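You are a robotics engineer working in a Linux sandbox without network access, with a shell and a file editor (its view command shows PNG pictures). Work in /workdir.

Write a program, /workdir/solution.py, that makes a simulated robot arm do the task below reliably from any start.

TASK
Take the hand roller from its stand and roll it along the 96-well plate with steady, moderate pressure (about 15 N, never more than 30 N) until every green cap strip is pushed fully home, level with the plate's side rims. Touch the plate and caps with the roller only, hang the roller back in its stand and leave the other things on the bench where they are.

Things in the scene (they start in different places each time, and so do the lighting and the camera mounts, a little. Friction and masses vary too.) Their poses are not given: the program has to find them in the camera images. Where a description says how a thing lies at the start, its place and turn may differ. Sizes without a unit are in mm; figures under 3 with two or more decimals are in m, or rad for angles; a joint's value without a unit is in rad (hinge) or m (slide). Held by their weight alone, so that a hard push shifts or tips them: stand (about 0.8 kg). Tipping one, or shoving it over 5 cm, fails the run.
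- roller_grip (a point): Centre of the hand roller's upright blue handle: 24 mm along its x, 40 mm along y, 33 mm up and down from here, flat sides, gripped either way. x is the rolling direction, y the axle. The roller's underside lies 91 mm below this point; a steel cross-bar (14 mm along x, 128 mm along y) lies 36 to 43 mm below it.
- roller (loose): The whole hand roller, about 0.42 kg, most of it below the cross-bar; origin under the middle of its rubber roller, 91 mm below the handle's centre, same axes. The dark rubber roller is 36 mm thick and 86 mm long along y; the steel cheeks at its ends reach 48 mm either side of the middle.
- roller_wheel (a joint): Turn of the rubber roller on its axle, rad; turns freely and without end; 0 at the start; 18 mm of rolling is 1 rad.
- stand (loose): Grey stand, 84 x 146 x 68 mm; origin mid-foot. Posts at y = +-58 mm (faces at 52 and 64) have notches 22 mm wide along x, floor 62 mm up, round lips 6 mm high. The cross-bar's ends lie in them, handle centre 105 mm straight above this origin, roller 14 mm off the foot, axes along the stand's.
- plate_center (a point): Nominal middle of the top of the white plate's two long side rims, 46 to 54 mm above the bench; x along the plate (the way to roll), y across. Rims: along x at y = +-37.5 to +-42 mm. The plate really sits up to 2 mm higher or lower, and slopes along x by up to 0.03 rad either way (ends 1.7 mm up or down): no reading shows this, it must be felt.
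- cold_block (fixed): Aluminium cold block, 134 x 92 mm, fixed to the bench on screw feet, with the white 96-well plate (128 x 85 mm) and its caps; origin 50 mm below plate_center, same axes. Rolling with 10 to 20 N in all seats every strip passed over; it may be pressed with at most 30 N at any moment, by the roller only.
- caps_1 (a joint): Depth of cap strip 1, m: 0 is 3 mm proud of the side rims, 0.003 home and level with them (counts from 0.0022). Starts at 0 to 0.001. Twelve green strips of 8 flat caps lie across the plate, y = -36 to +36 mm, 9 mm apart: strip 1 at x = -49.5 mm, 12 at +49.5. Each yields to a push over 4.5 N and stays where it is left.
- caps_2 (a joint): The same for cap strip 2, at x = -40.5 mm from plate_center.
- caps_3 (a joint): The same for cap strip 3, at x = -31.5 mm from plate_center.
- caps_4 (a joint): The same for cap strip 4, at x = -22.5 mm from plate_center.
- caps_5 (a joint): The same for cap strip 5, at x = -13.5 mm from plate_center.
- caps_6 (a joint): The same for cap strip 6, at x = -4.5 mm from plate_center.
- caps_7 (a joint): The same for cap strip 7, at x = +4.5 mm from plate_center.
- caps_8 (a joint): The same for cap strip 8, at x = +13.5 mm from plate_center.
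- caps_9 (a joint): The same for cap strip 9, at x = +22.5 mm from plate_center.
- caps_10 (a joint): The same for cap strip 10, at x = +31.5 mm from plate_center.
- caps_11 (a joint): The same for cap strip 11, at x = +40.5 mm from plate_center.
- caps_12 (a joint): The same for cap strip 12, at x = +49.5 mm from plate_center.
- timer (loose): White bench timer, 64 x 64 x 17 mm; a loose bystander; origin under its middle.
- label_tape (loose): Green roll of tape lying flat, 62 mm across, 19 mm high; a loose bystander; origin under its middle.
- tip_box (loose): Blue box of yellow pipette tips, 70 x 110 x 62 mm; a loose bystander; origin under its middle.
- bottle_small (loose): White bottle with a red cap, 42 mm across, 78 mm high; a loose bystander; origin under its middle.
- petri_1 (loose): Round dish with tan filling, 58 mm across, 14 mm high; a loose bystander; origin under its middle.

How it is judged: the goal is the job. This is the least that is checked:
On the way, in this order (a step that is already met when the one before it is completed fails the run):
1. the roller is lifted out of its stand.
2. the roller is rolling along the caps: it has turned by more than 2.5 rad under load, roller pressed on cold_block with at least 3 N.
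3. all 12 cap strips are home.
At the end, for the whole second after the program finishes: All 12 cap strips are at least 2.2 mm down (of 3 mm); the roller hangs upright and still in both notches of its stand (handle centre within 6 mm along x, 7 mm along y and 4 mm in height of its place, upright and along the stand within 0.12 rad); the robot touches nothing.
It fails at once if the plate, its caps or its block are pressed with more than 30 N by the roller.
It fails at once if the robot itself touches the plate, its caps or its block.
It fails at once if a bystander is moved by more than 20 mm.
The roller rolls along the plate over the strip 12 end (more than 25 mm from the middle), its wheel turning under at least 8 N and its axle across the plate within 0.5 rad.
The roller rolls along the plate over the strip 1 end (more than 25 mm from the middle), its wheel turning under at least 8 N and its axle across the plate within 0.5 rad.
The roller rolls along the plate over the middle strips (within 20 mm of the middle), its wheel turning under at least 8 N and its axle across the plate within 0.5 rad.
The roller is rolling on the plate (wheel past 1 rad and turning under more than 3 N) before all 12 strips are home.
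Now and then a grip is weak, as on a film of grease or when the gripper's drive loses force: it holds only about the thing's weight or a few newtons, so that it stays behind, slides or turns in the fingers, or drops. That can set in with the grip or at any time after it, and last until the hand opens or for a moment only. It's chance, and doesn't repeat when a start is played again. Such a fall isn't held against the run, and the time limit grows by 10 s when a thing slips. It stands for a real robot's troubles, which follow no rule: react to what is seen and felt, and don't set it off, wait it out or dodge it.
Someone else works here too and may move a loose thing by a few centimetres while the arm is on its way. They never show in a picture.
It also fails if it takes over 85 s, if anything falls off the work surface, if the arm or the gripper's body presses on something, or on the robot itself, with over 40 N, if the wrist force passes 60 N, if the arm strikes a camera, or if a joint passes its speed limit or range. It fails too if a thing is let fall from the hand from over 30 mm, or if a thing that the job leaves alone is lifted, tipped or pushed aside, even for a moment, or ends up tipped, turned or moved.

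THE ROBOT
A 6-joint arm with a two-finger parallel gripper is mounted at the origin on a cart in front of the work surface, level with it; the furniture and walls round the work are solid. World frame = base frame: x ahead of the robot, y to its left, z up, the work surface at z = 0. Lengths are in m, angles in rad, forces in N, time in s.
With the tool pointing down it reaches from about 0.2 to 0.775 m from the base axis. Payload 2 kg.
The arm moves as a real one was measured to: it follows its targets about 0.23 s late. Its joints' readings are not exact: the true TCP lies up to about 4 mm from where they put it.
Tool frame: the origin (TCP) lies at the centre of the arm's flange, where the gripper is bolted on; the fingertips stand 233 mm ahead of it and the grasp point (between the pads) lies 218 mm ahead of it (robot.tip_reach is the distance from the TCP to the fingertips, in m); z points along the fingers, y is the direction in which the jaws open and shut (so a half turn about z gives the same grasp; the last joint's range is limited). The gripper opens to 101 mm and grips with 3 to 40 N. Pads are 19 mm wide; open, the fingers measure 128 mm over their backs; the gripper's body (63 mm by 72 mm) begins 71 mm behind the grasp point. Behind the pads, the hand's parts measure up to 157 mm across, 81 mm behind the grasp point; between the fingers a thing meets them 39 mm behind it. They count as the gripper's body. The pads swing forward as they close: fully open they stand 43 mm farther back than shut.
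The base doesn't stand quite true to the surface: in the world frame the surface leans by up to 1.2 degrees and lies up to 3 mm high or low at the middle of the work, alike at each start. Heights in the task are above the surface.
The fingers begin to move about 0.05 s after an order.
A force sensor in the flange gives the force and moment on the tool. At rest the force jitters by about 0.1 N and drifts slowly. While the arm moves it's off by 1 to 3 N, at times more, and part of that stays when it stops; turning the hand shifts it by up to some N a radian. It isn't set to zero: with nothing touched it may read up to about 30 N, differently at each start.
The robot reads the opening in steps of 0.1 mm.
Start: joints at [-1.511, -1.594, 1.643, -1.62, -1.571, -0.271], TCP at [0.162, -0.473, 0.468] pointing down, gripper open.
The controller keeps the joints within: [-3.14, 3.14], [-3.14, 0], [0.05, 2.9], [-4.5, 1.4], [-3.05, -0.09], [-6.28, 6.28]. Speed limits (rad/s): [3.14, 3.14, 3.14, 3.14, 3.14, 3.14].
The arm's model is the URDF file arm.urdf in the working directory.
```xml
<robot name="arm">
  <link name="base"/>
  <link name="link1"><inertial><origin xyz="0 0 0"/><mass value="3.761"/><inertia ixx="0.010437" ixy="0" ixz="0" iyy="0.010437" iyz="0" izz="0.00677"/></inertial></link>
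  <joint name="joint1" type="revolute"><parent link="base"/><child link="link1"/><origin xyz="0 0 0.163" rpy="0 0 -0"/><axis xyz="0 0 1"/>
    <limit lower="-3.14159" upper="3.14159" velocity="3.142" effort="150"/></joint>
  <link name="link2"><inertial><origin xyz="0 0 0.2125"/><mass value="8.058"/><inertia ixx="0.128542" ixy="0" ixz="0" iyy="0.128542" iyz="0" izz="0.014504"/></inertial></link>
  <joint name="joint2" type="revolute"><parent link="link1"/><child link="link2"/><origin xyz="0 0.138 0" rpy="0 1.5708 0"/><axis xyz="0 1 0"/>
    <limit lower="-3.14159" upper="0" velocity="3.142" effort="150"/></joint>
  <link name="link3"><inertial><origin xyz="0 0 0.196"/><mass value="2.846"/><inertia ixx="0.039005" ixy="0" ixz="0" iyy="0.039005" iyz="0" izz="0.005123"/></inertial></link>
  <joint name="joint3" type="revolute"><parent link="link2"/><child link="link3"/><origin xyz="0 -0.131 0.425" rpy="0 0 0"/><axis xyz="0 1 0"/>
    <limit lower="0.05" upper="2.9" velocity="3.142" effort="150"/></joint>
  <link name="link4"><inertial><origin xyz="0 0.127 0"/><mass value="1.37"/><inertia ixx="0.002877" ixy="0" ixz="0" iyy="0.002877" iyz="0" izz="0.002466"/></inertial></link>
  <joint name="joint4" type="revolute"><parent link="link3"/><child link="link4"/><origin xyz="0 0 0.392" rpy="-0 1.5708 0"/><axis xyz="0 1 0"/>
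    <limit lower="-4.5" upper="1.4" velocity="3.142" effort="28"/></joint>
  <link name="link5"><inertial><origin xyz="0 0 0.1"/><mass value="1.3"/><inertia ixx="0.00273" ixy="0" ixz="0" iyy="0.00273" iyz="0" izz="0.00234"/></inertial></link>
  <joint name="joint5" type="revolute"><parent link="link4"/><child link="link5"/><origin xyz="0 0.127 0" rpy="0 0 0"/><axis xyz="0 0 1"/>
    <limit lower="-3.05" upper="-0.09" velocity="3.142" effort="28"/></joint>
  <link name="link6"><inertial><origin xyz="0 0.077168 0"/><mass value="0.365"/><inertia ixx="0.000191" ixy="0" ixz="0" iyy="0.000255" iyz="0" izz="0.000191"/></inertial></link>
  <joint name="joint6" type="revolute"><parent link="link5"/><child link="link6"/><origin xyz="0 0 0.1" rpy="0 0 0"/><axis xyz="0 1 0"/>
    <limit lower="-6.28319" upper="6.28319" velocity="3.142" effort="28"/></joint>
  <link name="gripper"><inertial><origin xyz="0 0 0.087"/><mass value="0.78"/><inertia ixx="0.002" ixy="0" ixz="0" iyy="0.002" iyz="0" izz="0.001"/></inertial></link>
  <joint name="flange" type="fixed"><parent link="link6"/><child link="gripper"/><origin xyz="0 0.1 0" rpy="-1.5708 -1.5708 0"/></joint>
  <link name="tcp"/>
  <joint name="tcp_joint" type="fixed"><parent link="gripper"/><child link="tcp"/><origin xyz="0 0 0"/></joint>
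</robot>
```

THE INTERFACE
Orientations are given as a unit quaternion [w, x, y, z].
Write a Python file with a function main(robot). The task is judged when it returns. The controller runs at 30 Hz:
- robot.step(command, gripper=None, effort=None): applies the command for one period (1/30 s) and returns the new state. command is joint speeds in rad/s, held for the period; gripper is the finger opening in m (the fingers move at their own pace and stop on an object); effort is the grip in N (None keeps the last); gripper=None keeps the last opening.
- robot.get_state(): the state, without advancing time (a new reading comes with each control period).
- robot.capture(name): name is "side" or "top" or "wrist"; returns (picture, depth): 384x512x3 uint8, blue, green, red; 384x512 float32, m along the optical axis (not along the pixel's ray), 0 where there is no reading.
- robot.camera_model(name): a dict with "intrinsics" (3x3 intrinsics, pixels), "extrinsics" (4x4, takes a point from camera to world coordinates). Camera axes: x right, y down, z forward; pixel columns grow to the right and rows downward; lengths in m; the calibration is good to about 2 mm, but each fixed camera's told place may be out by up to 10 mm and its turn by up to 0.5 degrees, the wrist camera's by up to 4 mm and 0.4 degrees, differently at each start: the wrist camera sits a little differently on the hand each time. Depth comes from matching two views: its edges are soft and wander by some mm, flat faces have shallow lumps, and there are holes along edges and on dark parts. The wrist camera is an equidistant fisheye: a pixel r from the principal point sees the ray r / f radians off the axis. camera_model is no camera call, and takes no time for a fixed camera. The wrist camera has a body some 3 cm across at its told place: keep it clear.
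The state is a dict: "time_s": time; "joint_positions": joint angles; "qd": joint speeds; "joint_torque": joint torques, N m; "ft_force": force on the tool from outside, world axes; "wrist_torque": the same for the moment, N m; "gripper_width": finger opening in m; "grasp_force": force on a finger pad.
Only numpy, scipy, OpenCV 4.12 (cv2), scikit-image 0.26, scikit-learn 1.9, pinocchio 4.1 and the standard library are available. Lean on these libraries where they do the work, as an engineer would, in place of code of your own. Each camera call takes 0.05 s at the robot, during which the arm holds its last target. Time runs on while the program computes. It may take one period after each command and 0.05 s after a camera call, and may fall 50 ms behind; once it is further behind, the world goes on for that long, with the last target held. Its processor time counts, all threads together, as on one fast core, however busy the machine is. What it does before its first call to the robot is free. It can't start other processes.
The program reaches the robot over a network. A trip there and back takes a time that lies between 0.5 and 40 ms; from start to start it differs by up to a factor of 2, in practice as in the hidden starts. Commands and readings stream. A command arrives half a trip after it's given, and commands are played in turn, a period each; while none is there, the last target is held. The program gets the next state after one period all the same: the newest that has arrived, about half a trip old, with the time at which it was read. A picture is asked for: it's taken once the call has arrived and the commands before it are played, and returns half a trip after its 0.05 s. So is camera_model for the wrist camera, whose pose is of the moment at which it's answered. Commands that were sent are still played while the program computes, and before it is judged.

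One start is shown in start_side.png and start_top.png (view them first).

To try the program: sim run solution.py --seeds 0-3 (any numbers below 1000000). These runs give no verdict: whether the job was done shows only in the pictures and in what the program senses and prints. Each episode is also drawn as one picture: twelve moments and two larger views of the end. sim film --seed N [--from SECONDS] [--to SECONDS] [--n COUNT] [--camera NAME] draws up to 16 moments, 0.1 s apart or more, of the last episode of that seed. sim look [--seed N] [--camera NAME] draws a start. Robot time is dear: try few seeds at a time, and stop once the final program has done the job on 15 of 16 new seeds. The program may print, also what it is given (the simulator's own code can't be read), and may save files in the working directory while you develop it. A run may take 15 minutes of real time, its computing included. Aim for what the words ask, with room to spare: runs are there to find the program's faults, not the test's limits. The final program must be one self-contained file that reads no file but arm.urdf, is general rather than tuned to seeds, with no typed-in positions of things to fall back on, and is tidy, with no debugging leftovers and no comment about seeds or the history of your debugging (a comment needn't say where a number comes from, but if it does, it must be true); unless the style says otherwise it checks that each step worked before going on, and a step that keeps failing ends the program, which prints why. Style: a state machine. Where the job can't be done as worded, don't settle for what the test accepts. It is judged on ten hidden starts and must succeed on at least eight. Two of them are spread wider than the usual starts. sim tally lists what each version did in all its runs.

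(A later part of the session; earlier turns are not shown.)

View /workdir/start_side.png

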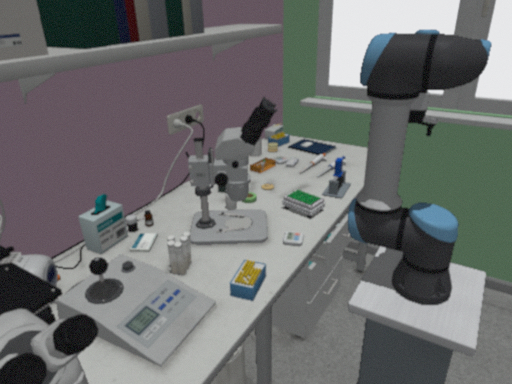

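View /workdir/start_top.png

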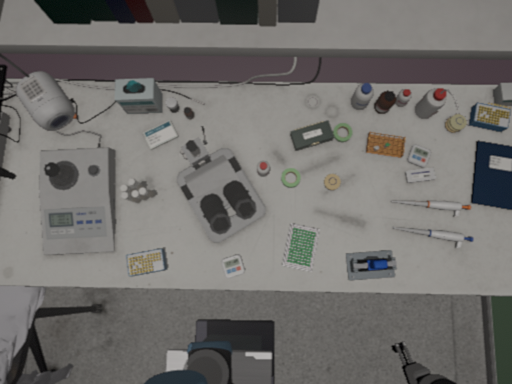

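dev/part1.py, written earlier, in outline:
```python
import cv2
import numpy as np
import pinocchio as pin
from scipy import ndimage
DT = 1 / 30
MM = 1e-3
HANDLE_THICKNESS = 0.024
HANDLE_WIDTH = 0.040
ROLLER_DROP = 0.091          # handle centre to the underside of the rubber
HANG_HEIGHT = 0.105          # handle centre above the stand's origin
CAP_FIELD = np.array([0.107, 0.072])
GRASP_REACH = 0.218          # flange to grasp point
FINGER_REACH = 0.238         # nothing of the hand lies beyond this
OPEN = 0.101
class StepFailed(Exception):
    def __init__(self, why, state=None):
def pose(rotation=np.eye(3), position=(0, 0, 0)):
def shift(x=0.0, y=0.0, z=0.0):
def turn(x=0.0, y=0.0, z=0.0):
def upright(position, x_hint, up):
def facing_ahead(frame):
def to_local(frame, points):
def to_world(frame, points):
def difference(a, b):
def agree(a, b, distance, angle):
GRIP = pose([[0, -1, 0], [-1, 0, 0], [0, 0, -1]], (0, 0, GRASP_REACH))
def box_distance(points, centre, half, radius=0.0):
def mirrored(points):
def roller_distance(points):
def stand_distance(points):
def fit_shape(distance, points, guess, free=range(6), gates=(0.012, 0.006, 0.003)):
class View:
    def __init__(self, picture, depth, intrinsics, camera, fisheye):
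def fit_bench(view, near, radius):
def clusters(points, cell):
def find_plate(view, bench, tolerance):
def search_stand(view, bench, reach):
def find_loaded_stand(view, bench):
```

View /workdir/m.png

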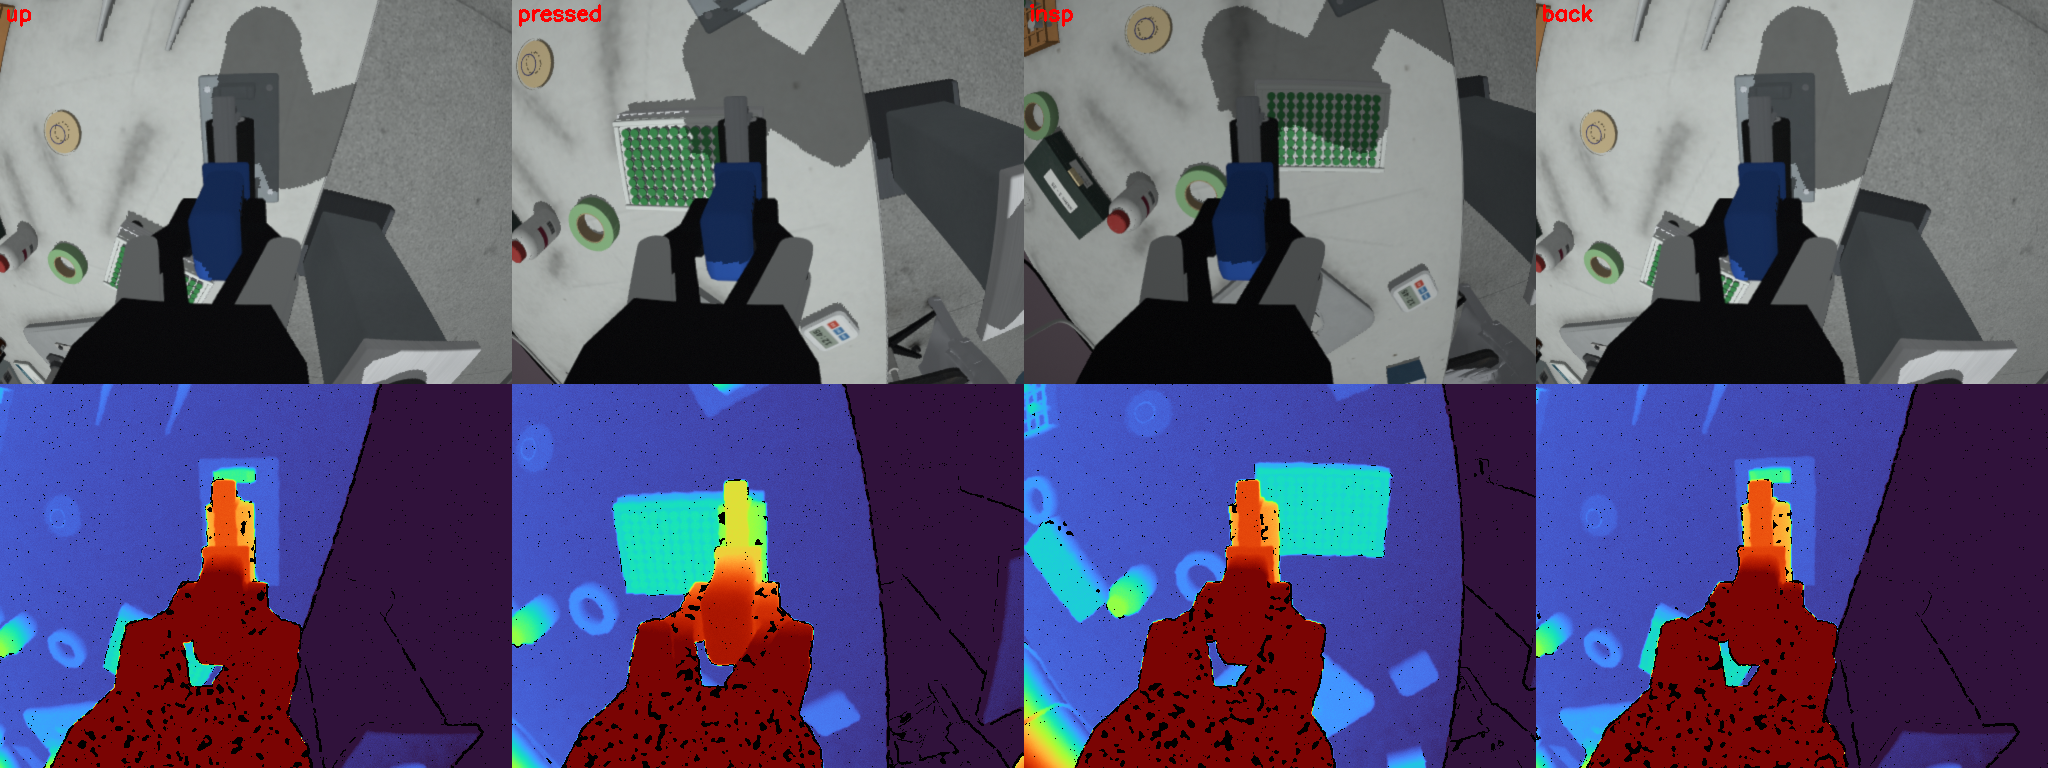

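```bash
cd /workdir; cat > dev/a3.py <<'E'
import sys,pickle,time;sys.path.insert(0,'dev')
from part1 import *
np.set_printoptions(precision=3,suppress=True,linewidth=200)
log,pics=pickle.load(open('data/p2.pkl','rb'))
def sh(T):return np.r_[T[:3,3]*1e3,pin.log3(T[:3,:3])]
V={n:(View(i,d,c['intrinsics'],c['extrinsics'],n!='top'),T) for n,i,d,c,T in pics}
v=V['top'][0];b=fit_bench(v,np.array([.55,-.1,0]),.5);P=find_plate(v,b,.015);S=find_loaded_stand(v,b)
v=V['plate'][0];P=find_plate(v,fit_bench(v,P[:3,3],.2),.006)
for n in('plate','off','insp'):
    v=V[n][0];L=to_local(P,v.points);ok=abs(L[:,2])<.008
    print(n,'caps',np.array([np.median(L[ok&v.green&(abs(L[:,0]-x)<.003)&(abs(L[:,1])<.033),2]) for x in np.arange(12)*.009-.0495])*1e3)
    print(' y prof',np.array([np.median(L[(abs(L[:,2])<.015)&(abs(L[:,1]-y)<.00075)&(abs(L[:,0])<.04),2]) for y in np.r_[-48:-30:1.5,30:48:1.5]*1e-3])*1e3)
for n in('hover','pre','up','back','open','end'):
    print(n,sh(measure_stand(V[n][0],S)))
for n in('gripped','lift','up','above','pressed','rolled','off','insp','back'):
    v,T=V[n];M=v.blue|(to_local(T,v.points)[:,2]>.238);g=T@np.linalg.inv(GRIP)
    for fr in ((0,1,2,3),range(6)):
        R,inl=fit_shape(roller_distance,v.points[M],g,fr);print(n,sh(np.linalg.inv(g)@R),len(inl))
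E
python dev/a3.py 2>&1 | grep -v -i warn
```

View /workdir/pics/film_4_0.png

```text
  return _methods._mean(a, axis=axis, dtype=dtype,
  ret = ret.dtype.type(ret / rcount)
plate caps [ 1.424  0.648  0.473  0.88   0.474  0.417  0.005 -0.009 -0.272 -0.974 -0.488 -1.194]
 y prof [    nan     nan     nan -10.107  -3.378  -2.083  -2.492  -4.968  -4.678  -1.211  -0.068  -0.066  -0.368  -0.112  -0.349  -1.732  -3.238  -2.407  -1.876  -2.636  -6.585     nan     nan     nan]
off caps [-1.515 -1.83  -1.954 -2.171 -2.3   -2.595 -2.828 -3.193 -3.326 -3.346 -4.781    nan]
 y prof [    nan     nan -10.519  -5.868  -2.651  -2.16   -3.286  -5.051  -4.444  -2.916  -2.677  -2.983  -2.868  -2.891  -3.666  -4.903  -3.553  -2.514  -2.603  -4.161  -8.319  -9.997     nan     nan]
insp caps [-1.49  -1.793 -1.985 -2.069 -2.394 -2.533 -2.734 -2.984 -3.15  -3.369 -3.636 -3.758]
 y prof [    nan     nan -14.043  -5.472  -2.628  -2.629  -3.982  -5.802  -4.86   -3.031  -2.669  -3.016  -3.141  -2.85   -3.843  -5.318  -3.725  -2.668  -3.116  -7.638  -9.421     nan     nan     nan]
hover [ 438.157 -456.604    4.466   -0.005   -0.017    0.281]
pre [ 438.251 -456.833    4.321   -0.005   -0.017    0.275]
up [ 438.564 -456.115    4.557   -0.005   -0.017    0.275]
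back [ 438.423 -456.452    4.549   -0.005   -0.017    0.273]
open [ 437.982 -456.918    4.361   -0.005   -0.017    0.28 ]
end [ 438.29  -456.652    4.57    -0.005   -0.017    0.278]
gripped [-0.344 -0.127 -0.376 -0.004 -0.    -0.   ] 6800
gripped [-0.227 -0.138 -0.373 -0.004  0.006  0.003] 6799
lift [-0.326 -0.07  -0.349 -0.004  0.    -0.   ] 6727
lift [-0.495 -0.063 -0.358 -0.004  0.008  0.025] 6734
up [-0.26   0.002 -0.411 -0.006  0.    -0.   ] 6613
up [-0.389  0.009 -0.415 -0.006  0.01   0.024] 6613
above [-0.298 -0.089 -0.466 -0.005  0.     0.   ] 6556
above [-0.201 -0.098 -0.457 -0.004  0.008  0.006] 6555
pressed [-0.325 -0.032 -0.31  -0.008 -0.     0.   ] 6719
pressed [-0.374 -0.022 -0.308 -0.008  0.006  0.016] 6719
rolled [-0.222 -0.127 -0.337 -0.008  0.     0.   ] 6615
rolled [-0.11  -0.133 -0.332 -0.007  0.007  0.007] 6613
off [-0.253 -0.117 -0.396 -0.004  0.    -0.   ] 6698
off [-0.338 -0.112 -0.403 -0.004  0.007  0.017] 6697
insp [-0.26  -0.038 -0.407 -0.005 -0.     0.   ] 6668
insp [-0.282 -0.035 -0.408 -0.005  0.008  0.013] 6666
back [-0.267 -0.172 -0.424 -0.003  0.     0.   ] 6671
back [-0.198 -0.178 -0.423 -0.002  0.008  0.009] 6669
```

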